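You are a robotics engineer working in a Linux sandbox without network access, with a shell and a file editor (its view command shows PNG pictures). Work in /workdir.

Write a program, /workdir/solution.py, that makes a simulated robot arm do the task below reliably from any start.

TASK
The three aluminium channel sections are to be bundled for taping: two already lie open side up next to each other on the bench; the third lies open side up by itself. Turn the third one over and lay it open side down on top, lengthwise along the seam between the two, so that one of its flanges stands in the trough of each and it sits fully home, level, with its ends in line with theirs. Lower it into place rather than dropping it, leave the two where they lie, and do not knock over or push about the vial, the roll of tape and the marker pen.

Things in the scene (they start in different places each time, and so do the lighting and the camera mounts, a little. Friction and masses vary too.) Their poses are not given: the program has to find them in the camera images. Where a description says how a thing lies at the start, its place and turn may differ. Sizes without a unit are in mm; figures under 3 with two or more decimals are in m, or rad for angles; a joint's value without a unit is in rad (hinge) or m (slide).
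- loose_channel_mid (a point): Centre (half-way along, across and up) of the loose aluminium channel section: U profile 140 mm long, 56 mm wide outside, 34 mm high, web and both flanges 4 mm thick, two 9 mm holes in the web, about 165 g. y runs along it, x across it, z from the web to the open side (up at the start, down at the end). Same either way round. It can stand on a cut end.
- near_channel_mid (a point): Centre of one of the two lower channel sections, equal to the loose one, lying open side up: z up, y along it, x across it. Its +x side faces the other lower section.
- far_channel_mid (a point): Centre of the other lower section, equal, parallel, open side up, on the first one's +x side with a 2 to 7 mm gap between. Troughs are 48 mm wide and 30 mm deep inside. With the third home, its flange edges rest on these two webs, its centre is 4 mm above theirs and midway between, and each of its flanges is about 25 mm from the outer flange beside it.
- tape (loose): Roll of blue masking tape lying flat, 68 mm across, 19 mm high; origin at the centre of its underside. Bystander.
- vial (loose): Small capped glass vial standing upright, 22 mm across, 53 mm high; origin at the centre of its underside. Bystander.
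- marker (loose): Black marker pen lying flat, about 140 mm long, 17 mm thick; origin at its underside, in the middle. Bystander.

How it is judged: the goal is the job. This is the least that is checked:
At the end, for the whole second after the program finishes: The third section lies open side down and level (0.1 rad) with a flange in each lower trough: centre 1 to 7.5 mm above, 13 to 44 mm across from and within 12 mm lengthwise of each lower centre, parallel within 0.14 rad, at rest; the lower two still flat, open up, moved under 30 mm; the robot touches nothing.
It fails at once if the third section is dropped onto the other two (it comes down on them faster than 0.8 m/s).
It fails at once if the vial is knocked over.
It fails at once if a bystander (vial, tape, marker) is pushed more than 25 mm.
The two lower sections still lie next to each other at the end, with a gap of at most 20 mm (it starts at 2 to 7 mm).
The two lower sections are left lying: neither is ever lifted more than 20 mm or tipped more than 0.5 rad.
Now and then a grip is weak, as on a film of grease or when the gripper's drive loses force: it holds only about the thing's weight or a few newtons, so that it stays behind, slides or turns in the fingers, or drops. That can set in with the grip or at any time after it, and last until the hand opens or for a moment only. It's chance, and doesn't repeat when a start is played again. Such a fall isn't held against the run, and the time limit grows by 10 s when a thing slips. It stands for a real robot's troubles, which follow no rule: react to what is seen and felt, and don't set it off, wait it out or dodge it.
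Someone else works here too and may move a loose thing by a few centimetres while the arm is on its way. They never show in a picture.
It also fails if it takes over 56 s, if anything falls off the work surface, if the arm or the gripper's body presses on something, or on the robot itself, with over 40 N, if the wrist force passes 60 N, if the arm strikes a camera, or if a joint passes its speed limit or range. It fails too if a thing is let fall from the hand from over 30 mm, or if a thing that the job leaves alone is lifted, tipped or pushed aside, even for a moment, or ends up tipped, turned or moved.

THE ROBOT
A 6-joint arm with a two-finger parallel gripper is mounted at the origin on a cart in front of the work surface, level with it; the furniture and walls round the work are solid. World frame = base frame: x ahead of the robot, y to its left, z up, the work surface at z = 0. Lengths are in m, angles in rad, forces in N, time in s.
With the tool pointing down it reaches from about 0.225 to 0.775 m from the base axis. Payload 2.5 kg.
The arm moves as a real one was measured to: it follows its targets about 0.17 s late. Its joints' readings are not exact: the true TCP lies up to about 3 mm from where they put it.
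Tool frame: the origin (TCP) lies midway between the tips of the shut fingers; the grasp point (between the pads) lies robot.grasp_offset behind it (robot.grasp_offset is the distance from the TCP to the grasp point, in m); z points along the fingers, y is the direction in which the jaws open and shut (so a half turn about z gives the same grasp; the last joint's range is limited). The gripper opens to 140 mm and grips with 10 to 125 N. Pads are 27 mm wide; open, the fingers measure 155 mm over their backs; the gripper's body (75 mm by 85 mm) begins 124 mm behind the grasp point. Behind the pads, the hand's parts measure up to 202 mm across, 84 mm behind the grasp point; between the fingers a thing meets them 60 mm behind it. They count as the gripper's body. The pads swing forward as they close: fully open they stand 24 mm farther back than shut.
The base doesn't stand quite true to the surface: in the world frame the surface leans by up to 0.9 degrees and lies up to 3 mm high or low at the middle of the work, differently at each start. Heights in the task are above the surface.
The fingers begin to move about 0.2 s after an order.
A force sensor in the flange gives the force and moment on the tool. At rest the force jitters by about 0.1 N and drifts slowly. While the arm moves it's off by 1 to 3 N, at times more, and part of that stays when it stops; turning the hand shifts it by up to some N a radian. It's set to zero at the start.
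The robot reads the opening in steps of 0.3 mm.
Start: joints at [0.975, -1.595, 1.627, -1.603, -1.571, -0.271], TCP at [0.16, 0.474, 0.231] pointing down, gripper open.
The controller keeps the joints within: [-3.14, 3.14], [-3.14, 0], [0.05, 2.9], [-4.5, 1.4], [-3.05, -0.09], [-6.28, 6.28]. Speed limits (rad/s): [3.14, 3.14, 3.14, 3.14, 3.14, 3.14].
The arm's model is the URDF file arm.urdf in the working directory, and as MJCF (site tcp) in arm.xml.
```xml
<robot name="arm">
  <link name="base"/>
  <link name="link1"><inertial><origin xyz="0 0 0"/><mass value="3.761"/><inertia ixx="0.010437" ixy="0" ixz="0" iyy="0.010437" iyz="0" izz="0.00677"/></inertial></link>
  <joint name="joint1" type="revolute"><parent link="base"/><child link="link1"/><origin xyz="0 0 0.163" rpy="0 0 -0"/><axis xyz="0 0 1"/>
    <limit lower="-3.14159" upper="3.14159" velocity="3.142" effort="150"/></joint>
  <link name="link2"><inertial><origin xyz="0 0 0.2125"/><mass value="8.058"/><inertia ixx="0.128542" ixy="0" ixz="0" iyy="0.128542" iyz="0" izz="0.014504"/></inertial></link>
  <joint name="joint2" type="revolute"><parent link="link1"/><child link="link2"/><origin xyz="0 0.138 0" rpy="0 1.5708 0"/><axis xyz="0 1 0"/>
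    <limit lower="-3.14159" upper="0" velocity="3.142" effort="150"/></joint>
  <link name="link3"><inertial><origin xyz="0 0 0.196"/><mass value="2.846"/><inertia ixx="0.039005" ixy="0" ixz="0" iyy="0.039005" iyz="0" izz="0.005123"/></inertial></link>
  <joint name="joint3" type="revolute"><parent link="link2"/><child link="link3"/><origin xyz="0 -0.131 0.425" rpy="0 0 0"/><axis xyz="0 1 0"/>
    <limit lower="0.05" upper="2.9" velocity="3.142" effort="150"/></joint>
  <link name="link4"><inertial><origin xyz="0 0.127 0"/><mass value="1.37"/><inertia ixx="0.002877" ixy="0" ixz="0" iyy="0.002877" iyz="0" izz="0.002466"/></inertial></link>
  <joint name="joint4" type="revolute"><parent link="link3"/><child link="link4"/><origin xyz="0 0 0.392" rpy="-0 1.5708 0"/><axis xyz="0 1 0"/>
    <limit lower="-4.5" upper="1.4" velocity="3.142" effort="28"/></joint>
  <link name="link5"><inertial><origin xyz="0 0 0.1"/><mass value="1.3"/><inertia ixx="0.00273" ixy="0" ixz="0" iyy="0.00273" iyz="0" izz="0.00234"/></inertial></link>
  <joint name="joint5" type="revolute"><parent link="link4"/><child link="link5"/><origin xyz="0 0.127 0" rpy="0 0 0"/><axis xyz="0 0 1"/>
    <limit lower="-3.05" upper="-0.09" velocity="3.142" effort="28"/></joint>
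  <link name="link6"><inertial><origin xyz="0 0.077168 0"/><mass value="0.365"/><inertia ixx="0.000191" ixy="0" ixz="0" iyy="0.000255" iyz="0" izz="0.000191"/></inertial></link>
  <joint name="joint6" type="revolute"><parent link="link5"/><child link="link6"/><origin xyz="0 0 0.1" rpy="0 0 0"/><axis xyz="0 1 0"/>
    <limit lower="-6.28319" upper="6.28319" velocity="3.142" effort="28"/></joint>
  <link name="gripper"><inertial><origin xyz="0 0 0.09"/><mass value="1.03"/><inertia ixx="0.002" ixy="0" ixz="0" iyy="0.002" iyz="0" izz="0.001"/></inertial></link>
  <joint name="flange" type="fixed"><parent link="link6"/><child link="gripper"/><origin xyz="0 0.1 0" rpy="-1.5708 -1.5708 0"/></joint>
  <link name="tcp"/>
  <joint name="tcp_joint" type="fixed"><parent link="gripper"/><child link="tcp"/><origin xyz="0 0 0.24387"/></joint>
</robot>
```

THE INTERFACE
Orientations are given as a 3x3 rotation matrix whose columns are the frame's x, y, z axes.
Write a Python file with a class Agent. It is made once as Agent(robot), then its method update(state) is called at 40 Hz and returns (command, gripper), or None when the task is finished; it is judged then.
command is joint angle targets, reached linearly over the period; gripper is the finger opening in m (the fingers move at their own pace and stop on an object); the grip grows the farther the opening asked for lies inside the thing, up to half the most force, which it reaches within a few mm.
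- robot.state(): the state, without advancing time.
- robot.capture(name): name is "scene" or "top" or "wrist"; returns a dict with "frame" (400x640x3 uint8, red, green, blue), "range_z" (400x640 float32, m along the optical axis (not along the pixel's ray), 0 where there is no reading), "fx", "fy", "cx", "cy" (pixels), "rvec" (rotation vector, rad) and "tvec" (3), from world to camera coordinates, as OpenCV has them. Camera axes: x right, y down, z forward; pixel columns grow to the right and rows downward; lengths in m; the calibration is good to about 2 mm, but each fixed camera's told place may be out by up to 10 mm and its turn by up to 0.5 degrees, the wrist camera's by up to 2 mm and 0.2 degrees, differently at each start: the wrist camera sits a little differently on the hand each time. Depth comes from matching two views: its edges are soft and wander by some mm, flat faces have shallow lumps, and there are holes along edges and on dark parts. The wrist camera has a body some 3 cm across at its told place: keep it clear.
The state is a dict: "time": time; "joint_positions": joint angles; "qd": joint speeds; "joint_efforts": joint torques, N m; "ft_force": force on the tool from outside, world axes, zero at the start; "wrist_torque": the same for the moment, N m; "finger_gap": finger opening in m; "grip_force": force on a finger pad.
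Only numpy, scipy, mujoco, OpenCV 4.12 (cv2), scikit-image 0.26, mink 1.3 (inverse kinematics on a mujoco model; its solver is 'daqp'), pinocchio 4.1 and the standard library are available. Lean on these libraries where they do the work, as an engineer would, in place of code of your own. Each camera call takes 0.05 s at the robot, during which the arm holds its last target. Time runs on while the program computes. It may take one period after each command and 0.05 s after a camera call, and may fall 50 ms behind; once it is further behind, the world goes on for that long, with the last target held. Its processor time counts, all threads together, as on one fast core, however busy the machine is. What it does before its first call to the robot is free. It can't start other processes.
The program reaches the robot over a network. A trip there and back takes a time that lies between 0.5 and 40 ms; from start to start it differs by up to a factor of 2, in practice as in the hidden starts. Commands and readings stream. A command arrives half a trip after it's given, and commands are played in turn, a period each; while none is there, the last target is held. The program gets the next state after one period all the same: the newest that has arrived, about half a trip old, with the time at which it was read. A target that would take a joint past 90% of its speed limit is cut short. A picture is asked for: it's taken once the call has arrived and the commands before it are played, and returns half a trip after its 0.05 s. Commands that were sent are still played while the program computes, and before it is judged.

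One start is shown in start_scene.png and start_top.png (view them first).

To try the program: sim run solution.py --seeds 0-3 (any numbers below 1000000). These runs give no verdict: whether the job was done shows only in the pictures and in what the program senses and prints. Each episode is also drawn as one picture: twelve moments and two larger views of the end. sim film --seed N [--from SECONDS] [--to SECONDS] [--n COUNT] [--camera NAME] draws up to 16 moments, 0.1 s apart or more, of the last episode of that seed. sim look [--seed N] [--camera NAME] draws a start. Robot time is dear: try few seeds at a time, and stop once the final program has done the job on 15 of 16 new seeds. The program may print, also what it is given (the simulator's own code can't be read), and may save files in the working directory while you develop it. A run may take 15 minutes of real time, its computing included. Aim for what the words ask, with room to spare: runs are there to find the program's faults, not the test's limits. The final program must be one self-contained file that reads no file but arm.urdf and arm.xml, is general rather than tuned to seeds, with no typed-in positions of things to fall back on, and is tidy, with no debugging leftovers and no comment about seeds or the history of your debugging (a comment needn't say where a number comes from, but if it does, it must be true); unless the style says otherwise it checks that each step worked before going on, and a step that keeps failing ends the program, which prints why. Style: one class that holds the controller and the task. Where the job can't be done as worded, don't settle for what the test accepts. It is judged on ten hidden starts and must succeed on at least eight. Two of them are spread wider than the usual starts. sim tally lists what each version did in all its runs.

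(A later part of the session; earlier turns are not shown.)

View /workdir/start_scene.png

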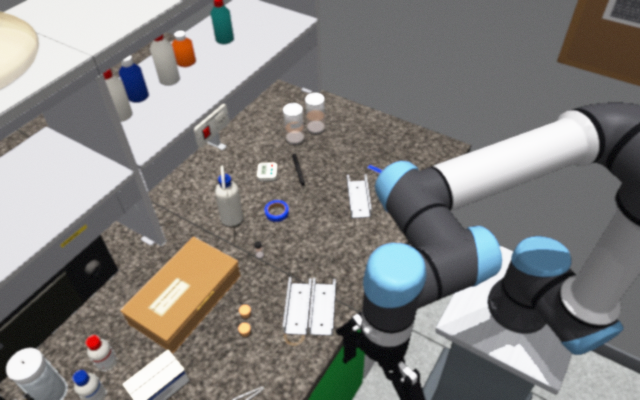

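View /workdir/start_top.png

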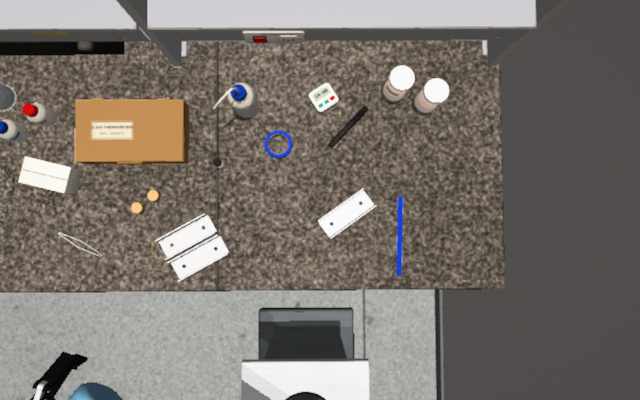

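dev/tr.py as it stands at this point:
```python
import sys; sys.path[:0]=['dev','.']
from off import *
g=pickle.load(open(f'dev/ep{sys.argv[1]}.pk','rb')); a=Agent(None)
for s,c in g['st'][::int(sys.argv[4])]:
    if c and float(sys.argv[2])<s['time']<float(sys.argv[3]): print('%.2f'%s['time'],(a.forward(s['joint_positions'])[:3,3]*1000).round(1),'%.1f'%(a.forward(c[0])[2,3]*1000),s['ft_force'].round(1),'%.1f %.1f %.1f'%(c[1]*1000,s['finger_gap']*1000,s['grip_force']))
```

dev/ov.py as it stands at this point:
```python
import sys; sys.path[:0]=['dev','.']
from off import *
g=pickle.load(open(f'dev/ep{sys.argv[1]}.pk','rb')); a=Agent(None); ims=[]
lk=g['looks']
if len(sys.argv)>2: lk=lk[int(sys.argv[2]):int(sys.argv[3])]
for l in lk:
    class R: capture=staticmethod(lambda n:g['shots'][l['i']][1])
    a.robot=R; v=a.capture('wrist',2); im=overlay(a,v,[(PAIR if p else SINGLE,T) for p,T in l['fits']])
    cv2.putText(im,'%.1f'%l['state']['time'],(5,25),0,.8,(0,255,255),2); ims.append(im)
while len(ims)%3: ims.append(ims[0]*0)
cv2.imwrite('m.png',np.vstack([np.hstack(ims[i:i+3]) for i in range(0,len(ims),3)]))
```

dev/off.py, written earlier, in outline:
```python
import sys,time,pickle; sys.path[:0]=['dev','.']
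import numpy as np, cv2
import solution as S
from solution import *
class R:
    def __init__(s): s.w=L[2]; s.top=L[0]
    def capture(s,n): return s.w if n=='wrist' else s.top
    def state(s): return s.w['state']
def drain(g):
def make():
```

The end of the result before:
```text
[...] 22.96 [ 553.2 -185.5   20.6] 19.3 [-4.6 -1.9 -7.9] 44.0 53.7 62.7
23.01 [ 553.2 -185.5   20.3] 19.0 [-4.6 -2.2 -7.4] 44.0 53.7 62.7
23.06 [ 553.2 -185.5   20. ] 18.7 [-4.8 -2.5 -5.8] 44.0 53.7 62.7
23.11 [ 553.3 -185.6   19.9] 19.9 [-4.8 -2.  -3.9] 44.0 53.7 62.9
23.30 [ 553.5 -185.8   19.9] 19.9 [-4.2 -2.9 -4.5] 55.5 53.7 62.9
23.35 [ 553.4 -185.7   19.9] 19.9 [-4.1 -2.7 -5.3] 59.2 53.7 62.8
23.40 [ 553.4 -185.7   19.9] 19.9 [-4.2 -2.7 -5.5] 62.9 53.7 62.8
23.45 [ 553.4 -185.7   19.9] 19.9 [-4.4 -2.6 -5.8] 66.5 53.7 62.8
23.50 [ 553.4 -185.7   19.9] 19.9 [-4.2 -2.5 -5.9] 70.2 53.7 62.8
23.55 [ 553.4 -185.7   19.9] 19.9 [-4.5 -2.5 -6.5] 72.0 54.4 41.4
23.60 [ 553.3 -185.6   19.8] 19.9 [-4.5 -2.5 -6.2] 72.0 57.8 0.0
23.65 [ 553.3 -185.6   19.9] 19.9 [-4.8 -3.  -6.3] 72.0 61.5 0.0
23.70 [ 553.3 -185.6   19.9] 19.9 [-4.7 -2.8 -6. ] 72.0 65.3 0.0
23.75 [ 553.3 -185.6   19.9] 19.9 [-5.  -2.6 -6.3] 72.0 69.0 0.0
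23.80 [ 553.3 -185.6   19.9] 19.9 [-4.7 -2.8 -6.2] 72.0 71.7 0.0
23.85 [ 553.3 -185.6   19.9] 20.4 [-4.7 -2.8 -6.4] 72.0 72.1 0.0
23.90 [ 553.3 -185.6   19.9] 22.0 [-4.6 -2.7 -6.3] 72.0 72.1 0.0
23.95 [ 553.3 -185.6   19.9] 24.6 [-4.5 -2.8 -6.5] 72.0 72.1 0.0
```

```bash
cd /workdir; sim run dev/rec.py --seeds 1-5 | grep -v "fit \(0.9\|1.0\)"
```

```text
seed 1: ran (16.67 s, 1.72 s of it while the program computed)
  peaks (forces smoothed over 0.04 s; joint_speed as a share of its limit): {'wrist_N': 1.8, 'joint_speed': 0.62}
  printed:
    [  5.4 s] step failed: there is no free grasp on the channel
    [  8.2 s]   pair moved [ 0.003  -0.0026 -0.0002] 0.001
    [  8.2 s] found the channel at [ 0.595 -0.172  0.015]
    [  8.2 s] step failed: there is no free grasp on the channel
    [  9.5 s]   pair moved [ 0.0005 -0.     -0.    ] 0.004
    [  9.5 s] found the channel at [ 0.595 -0.172  0.015]
    [  9.5 s] step failed: there is no free grasp on the channel
    [ 10.8 s]   pair moved [ 0.0004  0.0002 -0.0001] 0.015
    [ 10.8 s] found the channel at [ 0.595 -0.173  0.015]
    [ 10.8 s] step failed: there is no free grasp on the channel
    [ 12.1 s]   pair moved [-0.0006  0.0002 -0.    ] 0.007
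    [ 12.1 s] found the channel at [ 0.595 -0.172  0.015]
    [ 12.1 s] step failed: there is no free grasp on the channel
    [ 13.4 s]   pair moved [ 0.0002 -0.0008  0.    ] 0.002
    [ 13.4 s] found the channel at [ 0.595 -0.173  0.015]
    [ 13.4 s] step failed: there is no free grasp on the channel
    [ 14.9 s]   pair moved [-0.0001  0.0005  0.    ] 0.005
    [ 14.9 s] found the channel at [ 0.595 -0.171  0.015]
    [ 14.9 s] step failed: there is no free grasp on the channel
    [ 15.3 s] giving up: too many steps have failed
    saved ep 1
seed 2: ran (26.47 s, 0.47 s of it while the program computed)
  peaks (forces smoothed over 0.04 s; joint_speed as a share of its limit): {'wrist_N': 6.51, 'joint_speed': 0.61}; upsets: ['loose_channel was moved 19 mm at 3.5 s']
  printed:
    [  7.5 s]   held moved [-0.0005  0.0008 -0.0004] [-0.     0.001 -0.002]
    [  7.5 s] holding the channel, to stand
    [  9.7 s]   held moved [0.     0.0008 0.0003] [0.    0.    0.001]
    [ 11.5 s]   held moved [-0.0001 -0.     -0.0001] [-0.    -0.001  0.004]
    [ 11.5 s] lowered: +1.2 mm, tilted 0.003 rad
    [ 18.6 s]   held moved [-0.0005 -0.0272 -0.0008] [ 0.005 -0.009 -0.002]
    [ 18.6 s] holding the channel, to seat
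    [ 21.0 s]   held moved [-0.0003 -0.0035  0.0015] [-0.018  0.004 -0.003]
    [ 21.0 s]   pair moved [-0.0006  0.0028  0.0011] 0.010
    [ 23.2 s]   held moved [ 0.0004 -0.0001 -0.0001] [ 0.002 -0.001  0.001]
    [ 23.2 s] lowered: +0.4 mm, tilted 0.003 rad
    [ 25.1 s] on the pair: +0.6 mm across, +0.3 mm along, 4.2 mm above, tilt 0.001, skew 0.003
    [ 25.1 s] done: the third channel is home
    saved ep 3
seed 3: ran (28.14 s, 0.86 s of it while the program computed)
  peaks (forces smoothed over 0.04 s; joint_speed as a share of its limit): {'wrist_N': 11.62, 'joint_speed': 0.62}; upsets: ['loose_channel was moved 25 mm at 3.7 s']
  printed:
    [  9.1 s]   held moved [ 0.0002  0.0001 -0.0008] [-0.001  0.005  0.001]
    [  9.1 s] holding the channel, to stand
    [ 11.3 s]   held moved [-0.     -0.0021  0.0002] [ 0.001  0.002 -0.003]
    [ 13.1 s]   held moved [-0.    -0.001  0.   ] [-0.001 -0.004  0.004]
    [ 13.1 s] lowered: +2.8 mm, tilted 0.004 rad
    [ 20.1 s]   held moved [0.     0.0014 0.0006] [ 0.002  0.007 -0.003]
    [ 20.1 s] holding the channel, to seat
    [ 22.6 s]   held moved [-0.      0.0008  0.    ] [-0.     0.001  0.01 ]
    [ 22.6 s]   pair moved [-0.0014 -0.0018 -0.0002] 0.005
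    [ 24.8 s]   held moved [-0.0011 -0.0008 -0.0001] [ 0.002 -0.006 -0.015]
    [ 24.8 s] lowered: -0.2 mm, tilted 0.007 rad
    [ 26.7 s] on the pair: +0.7 mm across, -0.2 mm along, 3.8 mm above, tilt 0.004, skew 0.024
    [ 26.7 s] done: the third channel is home
    saved ep 2
seed 4: ran (55.88 s, 1.62 s of it while the program computed)
  peaks (forces smoothed over 0.04 s; joint_speed as a share of its limit): {'wrist_N': 8.33, 'joint_speed': 0.63}
  printed:
    [ 13.8 s] step failed: the channel is never where it was seen before
    [ 24.8 s] step failed: the channel is never where it was seen before
    [ 34.2 s] step failed: the channel is never where it was seen before
    [ 38.9 s]   held moved [ 0.0001  0.     -0.001 ] [0.002 0.011 0.003]
    [ 38.9 s] holding the channel, to stand
    [ 41.3 s]   held moved [ 0.     -0.0016  0.0003] [-0.    -0.009  0.001]
    [ 43.2 s]   held moved [ 0.0001 -0.0014  0.    ] [-0.002  0.001 -0.004]
    [ 43.2 s] lowered: +3.0 mm, tilted 0.005 rad
    [ 52.8 s] step failed: the channel is never where it was seen before
    saved ep 5
seed 5: ran (26.92 s, 0.71 s of it while the program computed)
  peaks (forces smoothed over 0.04 s; joint_speed as a share of its limit): {'wrist_N': 6.29, 'joint_speed': 0.62}
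  printed:
    [  7.5 s]   held moved [ 0.0008 -0.0008 -0.0006] [ 0.001 -0.002 -0.001]
    [  7.5 s] holding the channel, to stand
    [ 10.1 s]   held moved [-0.0003 -0.0012  0.0003] [-0.002  0.005 -0.001]
    [ 11.9 s]   held moved [ 0.0004 -0.      0.0001] [ 0.001 -0.001 -0.003]
    [ 11.9 s] lowered: +1.7 mm, tilted 0.003 rad
    [ 19.1 s]   held moved [0.0002 0.0047 0.0003] [-0.003  0.008 -0.003]
    [ 19.1 s] holding the channel, to seat
    [ 21.6 s]   held moved [ 0.0005 -0.0006  0.    ] [ 0.    -0.005 -0.006]
    [ 21.6 s]   pair moved [ 0.0002 -0.003  -0.0014] 0.003
    [ 23.7 s]   held moved [ 0.0002  0.0003 -0.0001] [0.    0.005 0.001]
    [ 23.7 s] lowered: +0.4 mm, tilted 0.004 rad
    [ 25.6 s] on the pair: +0.9 mm across, -0.2 mm along, 4.2 mm above, tilt 0.013, skew 0.002
    [ 25.6 s] done: the third channel is home
    saved ep 4
seed 1 drawn, picture: /workdir/pics/film_7_1.png
seed 2 drawn, picture: /workdir/pics/film_7_2.png
seed 3 drawn, picture: /workdir/pics/film_7_3.png
seed 4 drawn, picture: /workdir/pics/film_7_4.png
seed 5 drawn, picture: /workdir/pics/film_7_5.png
5 run
```

```bash
cd /workdir; python dev/tr.py 3 17 21 4; python dev/ov.py 3 6 12; cp m.png m2.png; cat > dev/pl.py <<'E'
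import sys; sys.path[:0]=['dev','.']
from off import *
def load(ep,k):
    g=pickle.load(open(f'dev/ep{ep}.pk','rb')); l=g['looks'][k]
    r=R(); r.w=g['shots'][0][1]; r.top=g['shots'][1][1]; a=Agent(r); a.state=g['st'][0][0]; a.command=a.state['joint_positions']; a.survey()
    a.channel,a.pair,a.held,a.plane=l['pre']; a.clutter=cKDTree(l['clutter']); a.state=l['state']; a.command=a.state['joint_positions']; r.w=g['shots'][l['i']][1]
    return g,a
if __name__=='__main__':
  for ep,ks in((1,(1,2)),(5,(1,2,3,4))):
    for k in ks:
        g,a=load(ep,k); v=drain(a.look()); a.observe(v); print(ep,k,a.channel[:3,3],a.channel[:3,1],a.pair[:3,3],a.pair[:3,1],a.tool()[:3,2],a.tool()[:3,0])
        for gr in a.grasps(a.channel):
            T=a.channel@gr.tool; ok=a.can_take(gr,a.channel); held=np.linalg.inv(gr.tool)
            print('  ',T[:3,2].round(2),T[:3,0].round(2),round(gr.cost,2),ok,a.is_clear(T,.092),a.is_clear(T,.072),len(a.bench_goals('stand',a.channel,held)),a.choose_goal('stand',a.channel,held) is not None)
E
python dev/pl.py; python dev/ov.py 1 0 3
```

View /workdir/m2.png

View /workdir/m.png

```text
17.03 [521.  216.9  62.8] 62.8 [ 0.5 -0.6 -1.3] 67.1 87.0 0.0
17.13 [521.  216.9  62.8] 62.8 [ 0.5 -0.5 -1. ] 59.4 79.6 0.0
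17.23 [521.  216.9  62.8] 62.8 [ 0.4 -0.5 -1. ] 51.7 71.7 0.0
17.33 [521.  216.9  62.8] 62.8 [ 0.2 -0.4 -1.1] 44.0 63.9 0.0
17.43 [521.  216.9  62.8] 62.8 [-0.3 -0.6 -1.4] 44.0 56.4 0.2
17.53 [521.2 216.9  63.1] 62.8 [ 0.2 -1.3  2.5] 44.0 53.7 63.2
17.63 [521.2 216.9  63.1] 62.9 [ 0.9 -1.   1.3] 44.0 53.7 63.2
17.73 [521.1 216.9  62.9] 65.5 [ 0.4 -0.3 -1.4] 44.0 55.4 15.3
17.83 [521.  216.9  63.3] 70.9 [ 0.7 -0.1 -2.2] 44.0 55.8 8.1
17.93 [520.9 216.9  65.6] 77.7 [ 0.2 -0.6 -2.4] 44.0 55.8 8.0
18.03 [520.9 216.9  70.2] 84.3 [ 0.4 -1.1 -1.3] 44.0 55.8 8.0
18.13 [521.  216.9  76.2] 89.1 [ 0.2  0.4 -1.7] 44.0 55.8 8.0
18.23 [521.  216.8  82.4] 90.8 [ 0.6 -0.  -1.1] 44.0 55.8 8.0
18.33 [521.  216.8  87.1] 90.8 [ 0.1  0.1 -1.5] 44.0 55.8 8.0
18.43 [521.  216.8  89.5] 90.8 [-0.1  0.1 -1.1] 44.0 55.8 8.0
18.53 [521.  216.8  90.4] 90.8 [ 0. -0. -2.] 44.0 55.8 8.0
18.78 [521.  216.8  90.8] 93.7 [ 0.3  0.  -1.9] 44.0 55.8 8.0
18.88 [520.9 216.8  91.2] 99.8 [ 0.4  0.2 -2.7] 44.0 55.8 8.0
18.98 [520.8 215.4  93.8] 105.4 [ 0.1  1.1 -2.9] 44.0 55.8 7.9
19.08 [520.5 209.7  98.3] 110.0 [-0.   0.1 -4.4] 44.0 53.4 70.0
19.18 [520.2 198.6 103.3] 113.6 [ 0.5  0.  -3.6] 44.0 53.4 70.0
19.28 [519.6 182.5 107.6] 116.2 [ 0.7 -0.4 -2.6] 44.0 53.4 70.0
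19.38 [518.9 161.9 111.1] 117.9 [ 1.  -0.1 -3.9] 44.0 53.4 70.0
19.48 [517.9 137.8 113.5] 118.5 [-0.  -0.1 -3.1] 44.0 53.4 70.0
19.58 [516.9 110.8 115. ] 118.2 [-0.4 -0.5 -2.6] 44.0 53.4 70.0
19.68 [515.9  81.9 115.5] 116.9 [ 0.5 -1.3 -2.1] 44.0 53.4 70.0
19.78 [514.9  52.  115.2] 114.5 [-0.1 -0.5 -1.1] 44.0 53.4 70.0
19.88 [514.  22. 114.] 111.2 [-1.   0.8 -1.4] 44.0 53.4 70.0
19.98 [513.3  -7.4 112. ] 106.8 [-0.  -0.6 -1.9] 44.0 53.4 70.0
20.08 [512.6 -35.3 109.1] 101.4 [-0.1  0.2 -1.6] 44.0 53.4 70.0
20.18 [512.1 -61.2 105.3] 94.8 [ 0.5  1.6 -1.5] 44.0 53.4 70.0
20.28 [511.7 -84.2 100.5] 86.5 [ 0.5  0.2 -2.2] 44.0 53.4 70.0
20.38 [ 511.4 -103.8   94.4] 77.3 [ 0.6  0.8 -2.1] 44.0 53.4 70.0
20.48 [ 511.  -119.1   86.9] 70.5 [ 0.5  1.7 -1.9] 44.0 53.4 70.0
20.58 [ 510.7 -128.7   78.8] 68.9 [ 0.5  0.9 -3.6] 44.0 53.4 70.0
20.68 [ 510.4 -133.1   72.7] 68.9 [ 0.8  1.3 -3.1] 44.0 53.4 70.0
20.78 [ 510.4 -134.8   69.9] 68.9 [ 0.3  1.  -2.7] 44.0 53.4 70.0
20.88 [ 510.4 -135.3   69. ] 68.9 [ 0.1  0.7 -2.2] 44.0 53.4 70.0
Traceback (most recent call last):
  File "/workdir/dev/pl.py", line 11, in <module>
    g,a=load(ep,k); v=drain(a.look()); a.observe(v); print(ep,k,a.channel[:3,3],a.channel[:3,1],a.pair[:3,3],a.pair[:3,1],a.tool()[:3,2],a.tool()[:3,0])
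                      ~~~~~^^^^^^^^^^
  File "/workdir/dev/off.py", line 13, in drain
    while True: next(g)
                ~~~~^^^
  File "/workdir/solution.py", line 688, in look
    self.state = self.robot.state()
                 ~~~~~~~~~~~~~~~~^^
  File "/workdir/dev/off.py", line 10, in state
    def state(s): return s.w['state']
                         ~~~^^^^^^^^^
KeyError: 'state'
```

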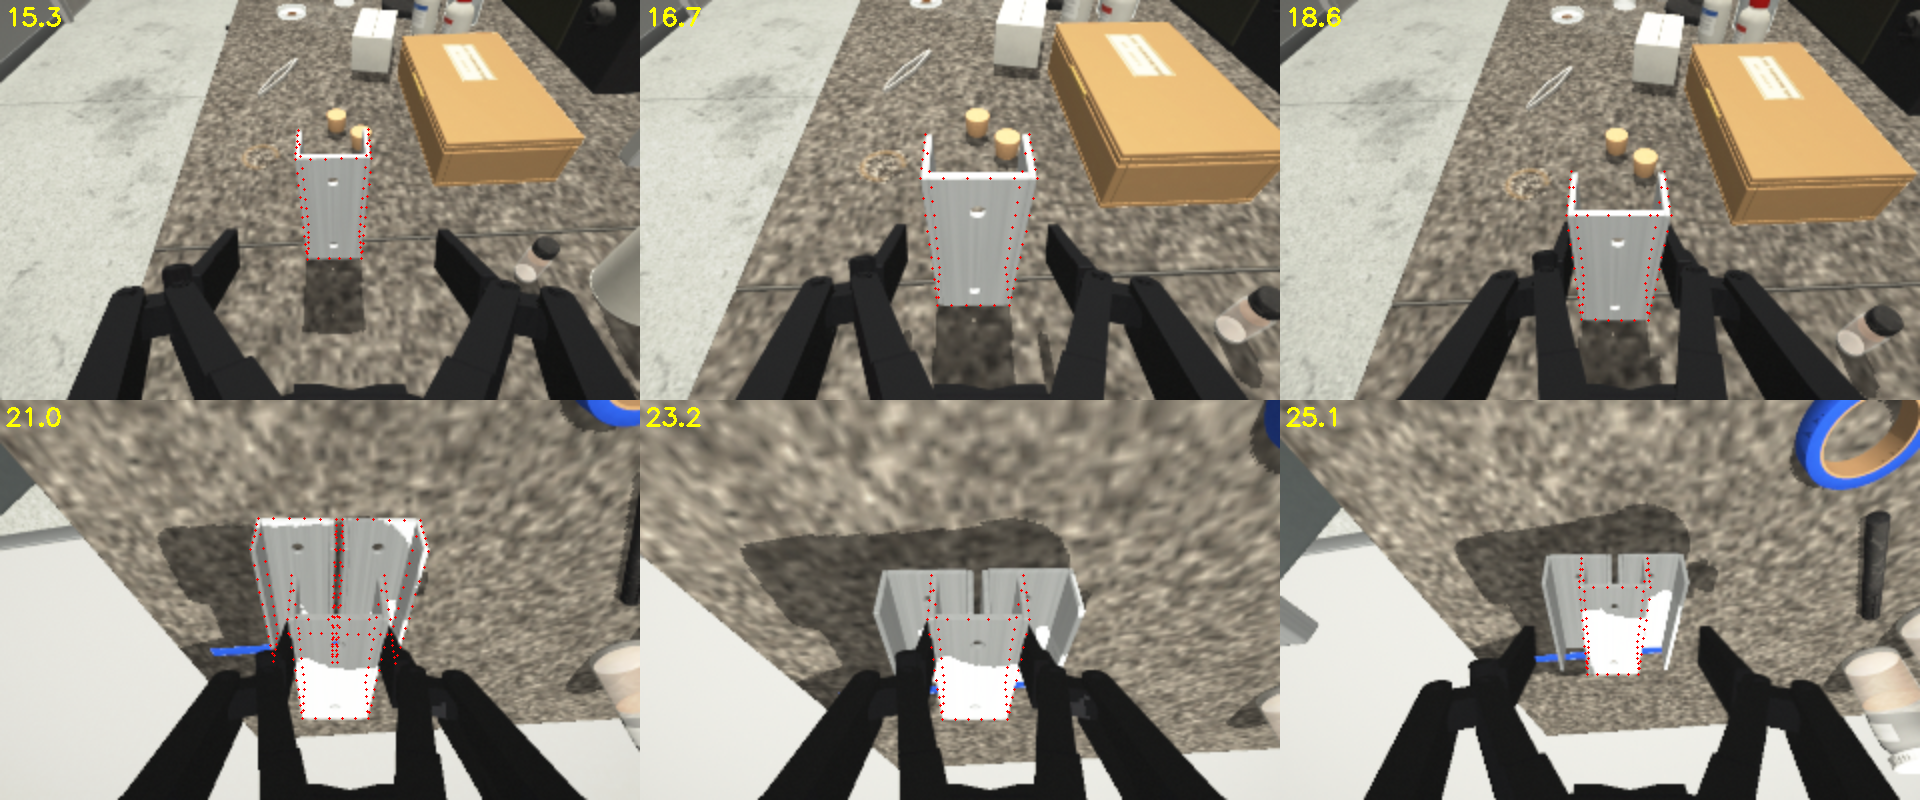

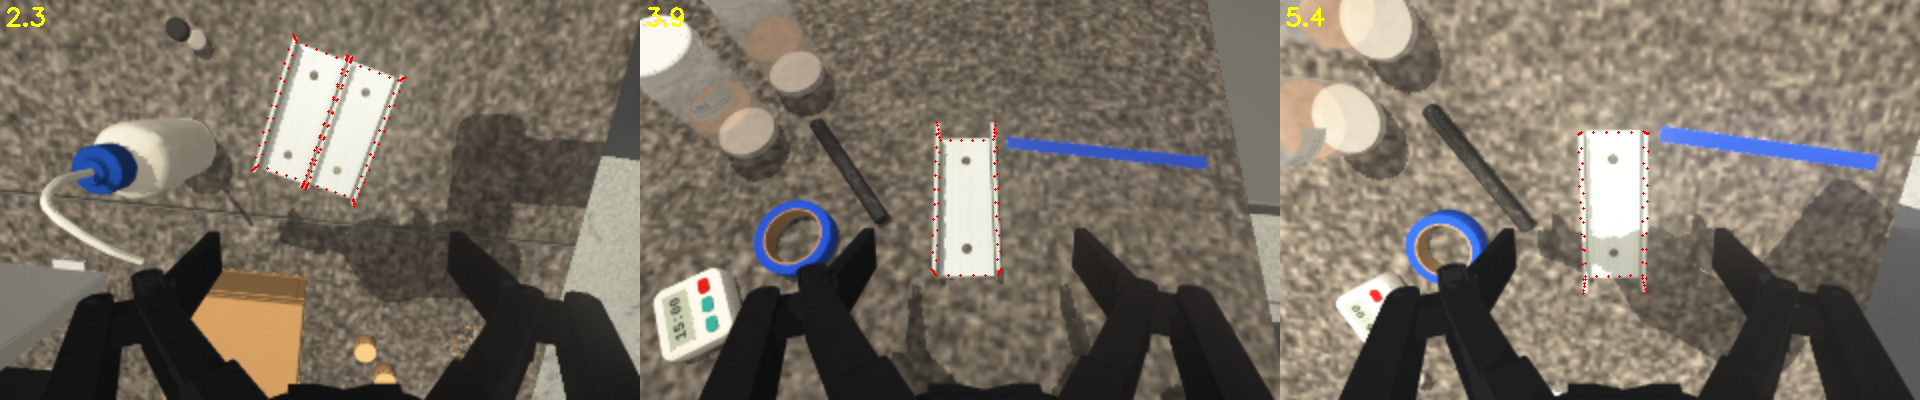

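```bash
cd /workdir; sed -i "s/r.w=g\['shots'\]\[l\['i'\]\]\[1\]$/r.w=g['shots'][l['i']][1]; r.w['state']=l['state']/" dev/pl.py; python dev/pl.py; cat > dev/cl.py <<'E'
import sys; sys.path[:0]=['dev','.']
from pl import *
ims=[]
for ep,k in eval(sys.argv[1]):
    g,a=load(ep,k); P=a.clutter.data; P=P[P[:,2]<.24]; P=P[np.argsort(P[:,2])]; im=np.full((700,1100,3),255,'u1')
    f=lambda p:(int((.55-p[1])*1000),int((.95-p[0])*1000))
    for p in P: cv2.circle(im,f(p),2,cv2.applyColorMap(np.array([[np.clip(p[2]*1200,0,255)]],'u1'),cv2.COLORMAP_TURBO)[0,0].tolist(),-1)
    for p in np.vstack([to_world(a.channel,SINGLE.edges),to_world(a.pair,PAIR.edges)]): cv2.circle(im,f(p),1,(0,0,255),-1)
    for s in a.spots: cv2.putText(im,'%d'%(s[2]*100),f(s),0,.35,(0,120,0))
    ims.append(im)
cv2.imwrite('m.png',np.vstack(ims))
E
python dev/cl.py "[(1,3),(5,3)]"
```

View /workdir/m.png

```text
[  3.9 s]   fit 0.98 n 2330
1 1 [ 0.5948 -0.1749  0.0156] [-0.1113  0.9938  0.0023] [0.6411 0.1042 0.0149] [-0.2356 -0.9718  0.0016] [ 0.0603 -0.5701 -0.8193] [ 0.0862 -0.8148  0.5733]
   [-0.02 -0.   -1.  ] [ 0.11 -0.99 -0.  ] 0.12 True True True 0 False
   [ 0.05 -0.57 -0.82] [ 0.1  -0.81  0.57] 0.5 False False False 60 True
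   [-0.02 -0.   -1.  ] [-0.11  0.99  0.  ] 0.63 True True True 0 False
   [ 0.06 -0.7  -0.71] [ 0.09 -0.7   0.71] 1.06 False False False 60 True
   [-0.08  0.57 -0.82] [-0.08  0.81  0.58] 1.13 False True True 60 True
   [-0.08  0.57 -0.82] [ 0.08 -0.81 -0.58] 1.54 False True True 60 True
   [-0.09  0.7  -0.71] [-0.06  0.7   0.71] 1.65 False False False 60 True
   [ 0.05 -0.57 -0.82] [-0.1   0.81 -0.57] 1.92 False False False 60 True
   [-0.09  0.7  -0.71] [ 0.06 -0.7  -0.71] 2.1 False False False 60 True
   [ 0.06 -0.7  -0.71] [-0.09  0.7  -0.71] 2.45 False False False 60 True
[  5.4 s]   fit 0.98 n 2603
1 2 [ 0.5942 -0.1716  0.0158] [-0.1187  0.9929  0.0019] [0.6411 0.1042 0.0149] [-0.2356 -0.9718  0.0016] [-0.018  -0.0011 -0.9998] [ 0.1068 -0.9943 -0.0008]
   [-0.02 -0.   -1.  ] [ 0.12 -0.99 -0.  ] 0.0 False False False 0 False
   [ 0.05 -0.57 -0.82] [ 0.11 -0.81  0.57] 0.62 False False False 60 True
   [-0.02 -0.   -1.  ] [-0.12  0.99  0.  ] 0.63 False False False 0 False
   [-0.08  0.57 -0.82] [-0.09  0.81  0.58] 1.13 False True True 60 True
   [ 0.07 -0.7  -0.71] [ 0.1  -0.7   0.71] 1.18 False False False 60 True
   [-0.08  0.57 -0.82] [ 0.09 -0.81 -0.58] 1.42 False True True 60 True
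   [-0.1   0.7  -0.71] [-0.07  0.7   0.71] 1.65 False False False 60 True
   [ 0.05 -0.57 -0.82] [-0.11  0.81 -0.57] 1.93 False False False 60 True
   [-0.1   0.7  -0.71] [ 0.07 -0.7  -0.71] 1.98 False False False 60 True
   [ 0.07 -0.7  -0.71] [-0.1   0.7  -0.71] 2.45 False False False 60 True
[  4.4 s]   fit 1.00 n 2463
5 1 [0.4788 0.188  0.0206] [-0.1002 -0.995   0.0045] [ 0.6363 -0.1637  0.0199] [-0.2096 -0.9778  0.0037] [ 0.0709  0.5689 -0.8193] [0.1014 0.813  0.5733]
   [-0.01 -0.   -1.  ] [ 0.1   0.99 -0.  ] 0.12 True True True 0 False
   [ 0.05  0.57 -0.82] [0.09 0.82 0.57] 0.51 False False False 60 True
   [-0.01 -0.   -1.  ] [-0.1  -0.99  0.  ] 0.62 True True True 0 False
   [ 0.06  0.7  -0.71] [0.08 0.71 0.7 ] 1.06 False False False 60 True
   [-0.07 -0.57 -0.82] [-0.07 -0.81  0.58] 1.12 True True True 60 True
   [-0.07 -0.57 -0.82] [ 0.07  0.81 -0.58] 1.55 True True True 60 True
   [-0.08 -0.71 -0.7 ] [-0.06 -0.7   0.71] 1.65 False True True 60 True
   [ 0.05  0.57 -0.82] [-0.09 -0.82 -0.57] 1.93 False False False 60 True
   [-0.08 -0.71 -0.7 ] [ 0.06  0.7  -0.71] 2.1 True True True 60 True
   [ 0.06  0.7  -0.71] [-0.08 -0.71 -0.7 ] 2.45 False False False 60 True
[  8.2 s]   fit 0.99 n 2424
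5 2 [0.4786 0.1818 0.0214] [-0.1017 -0.9948  0.0045] [ 0.6363 -0.1637  0.0199] [-0.2096 -0.9778  0.0037] [-0.0678 -0.5732 -0.8166] [-0.0746 -0.8133  0.5771]
   [-0.01 -0.   -1.  ] [-0.1  -0.99  0.  ] 0.12 True True True 0 False
   [-0.07 -0.57 -0.82] [-0.08 -0.81  0.58] 0.5 False False False 60 True
   [-0.01 -0.   -1.  ] [ 0.1   0.99 -0.  ] 0.63 True True True 0 False
   [-0.08 -0.71 -0.7 ] [-0.07 -0.7   0.71] 1.06 False False False 60 True
   [ 0.05  0.57 -0.82] [0.09 0.82 0.57] 1.13 True True True 60 True
   [ 0.05  0.57 -0.82] [-0.09 -0.82 -0.57] 1.54 True True True 60 True
   [ 0.07  0.7  -0.71] [0.08 0.71 0.7 ] 1.65 True True True 60 True
   [-0.07 -0.57 -0.82] [ 0.08  0.81 -0.58] 1.93 False False False 60 True
   [ 0.07  0.7  -0.71] [-0.08 -0.71 -0.7 ] 2.1 True True True 60 True
   [-0.08 -0.71 -0.7 ] [ 0.07  0.7  -0.71] 2.45 False False False 60 True
[ 12.1 s]   fit 0.99 n 2394
5 3 [0.4793 0.1878 0.0206] [-0.1069 -0.9943  0.0036] [ 0.6363 -0.1637  0.0199] [-0.2096 -0.9778  0.0037] [ 0.0566  0.5655 -0.8228] [0.0862 0.8183 0.5683]
   [-0. -0. -1.] [ 0.11  0.99 -0.  ] 0.12 True True True 0 False
   [ 0.06  0.57 -0.82] [0.09 0.82 0.57] 0.5 False False False 60 True
   [-0. -0. -1.] [-0.11 -0.99  0.  ] 0.63 True True True 0 False
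   [ 0.07  0.7  -0.71] [0.08 0.71 0.7 ] 1.06 False False False 60 True
   [-0.07 -0.57 -0.82] [-0.09 -0.81  0.58] 1.13 True True True 60 True
   [-0.07 -0.57 -0.82] [ 0.09  0.81 -0.58] 1.54 True True True 60 True
   [-0.08 -0.71 -0.7 ] [-0.07 -0.7   0.71] 1.65 False True True 60 True
   [ 0.06  0.57 -0.82] [-0.09 -0.82 -0.57] 1.93 False False False 60 True
   [-0.08 -0.71 -0.7 ] [ 0.07  0.7  -0.71] 2.1 True True True 60 True
   [ 0.07  0.7  -0.71] [-0.08 -0.71 -0.7 ] 2.45 False False False 60 True
[ 15.3 s]   fit 0.99 n 2442
5 4 [0.4788 0.1819 0.0214] [-0.1016 -0.9948  0.007 ] [ 0.6363 -0.1637  0.0199] [-0.2096 -0.9778  0.0037] [-0.0708 -0.5722 -0.8171] [-0.0837 -0.8128  0.5764]
   [-0.   -0.01 -1.  ] [-0.1  -0.99  0.01] 0.12 True True True 0 False
   [-0.06 -0.58 -0.82] [-0.08 -0.81  0.58] 0.5 False False False 60 True
   [-0.   -0.01 -1.  ] [ 0.1   0.99 -0.01] 0.63 True True True 0 False
   [-0.07 -0.71 -0.7 ] [-0.07 -0.7   0.71] 1.06 False False False 60 True
   [ 0.06  0.57 -0.82] [0.08 0.82 0.57] 1.13 True True True 60 True
   [ 0.06  0.57 -0.82] [-0.08 -0.82 -0.57] 1.54 True True True 60 True
   [ 0.07  0.7  -0.71] [0.07 0.71 0.7 ] 1.65 True True True 60 True
   [-0.06 -0.58 -0.82] [ 0.08  0.81 -0.58] 1.93 False False False 60 True
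   [ 0.07  0.7  -0.71] [-0.07 -0.71 -0.7 ] 2.1 True True True 60 True
   [-0.07 -0.71 -0.7 ] [ 0.07  0.7  -0.71] 2.45 False False False 60 True
```

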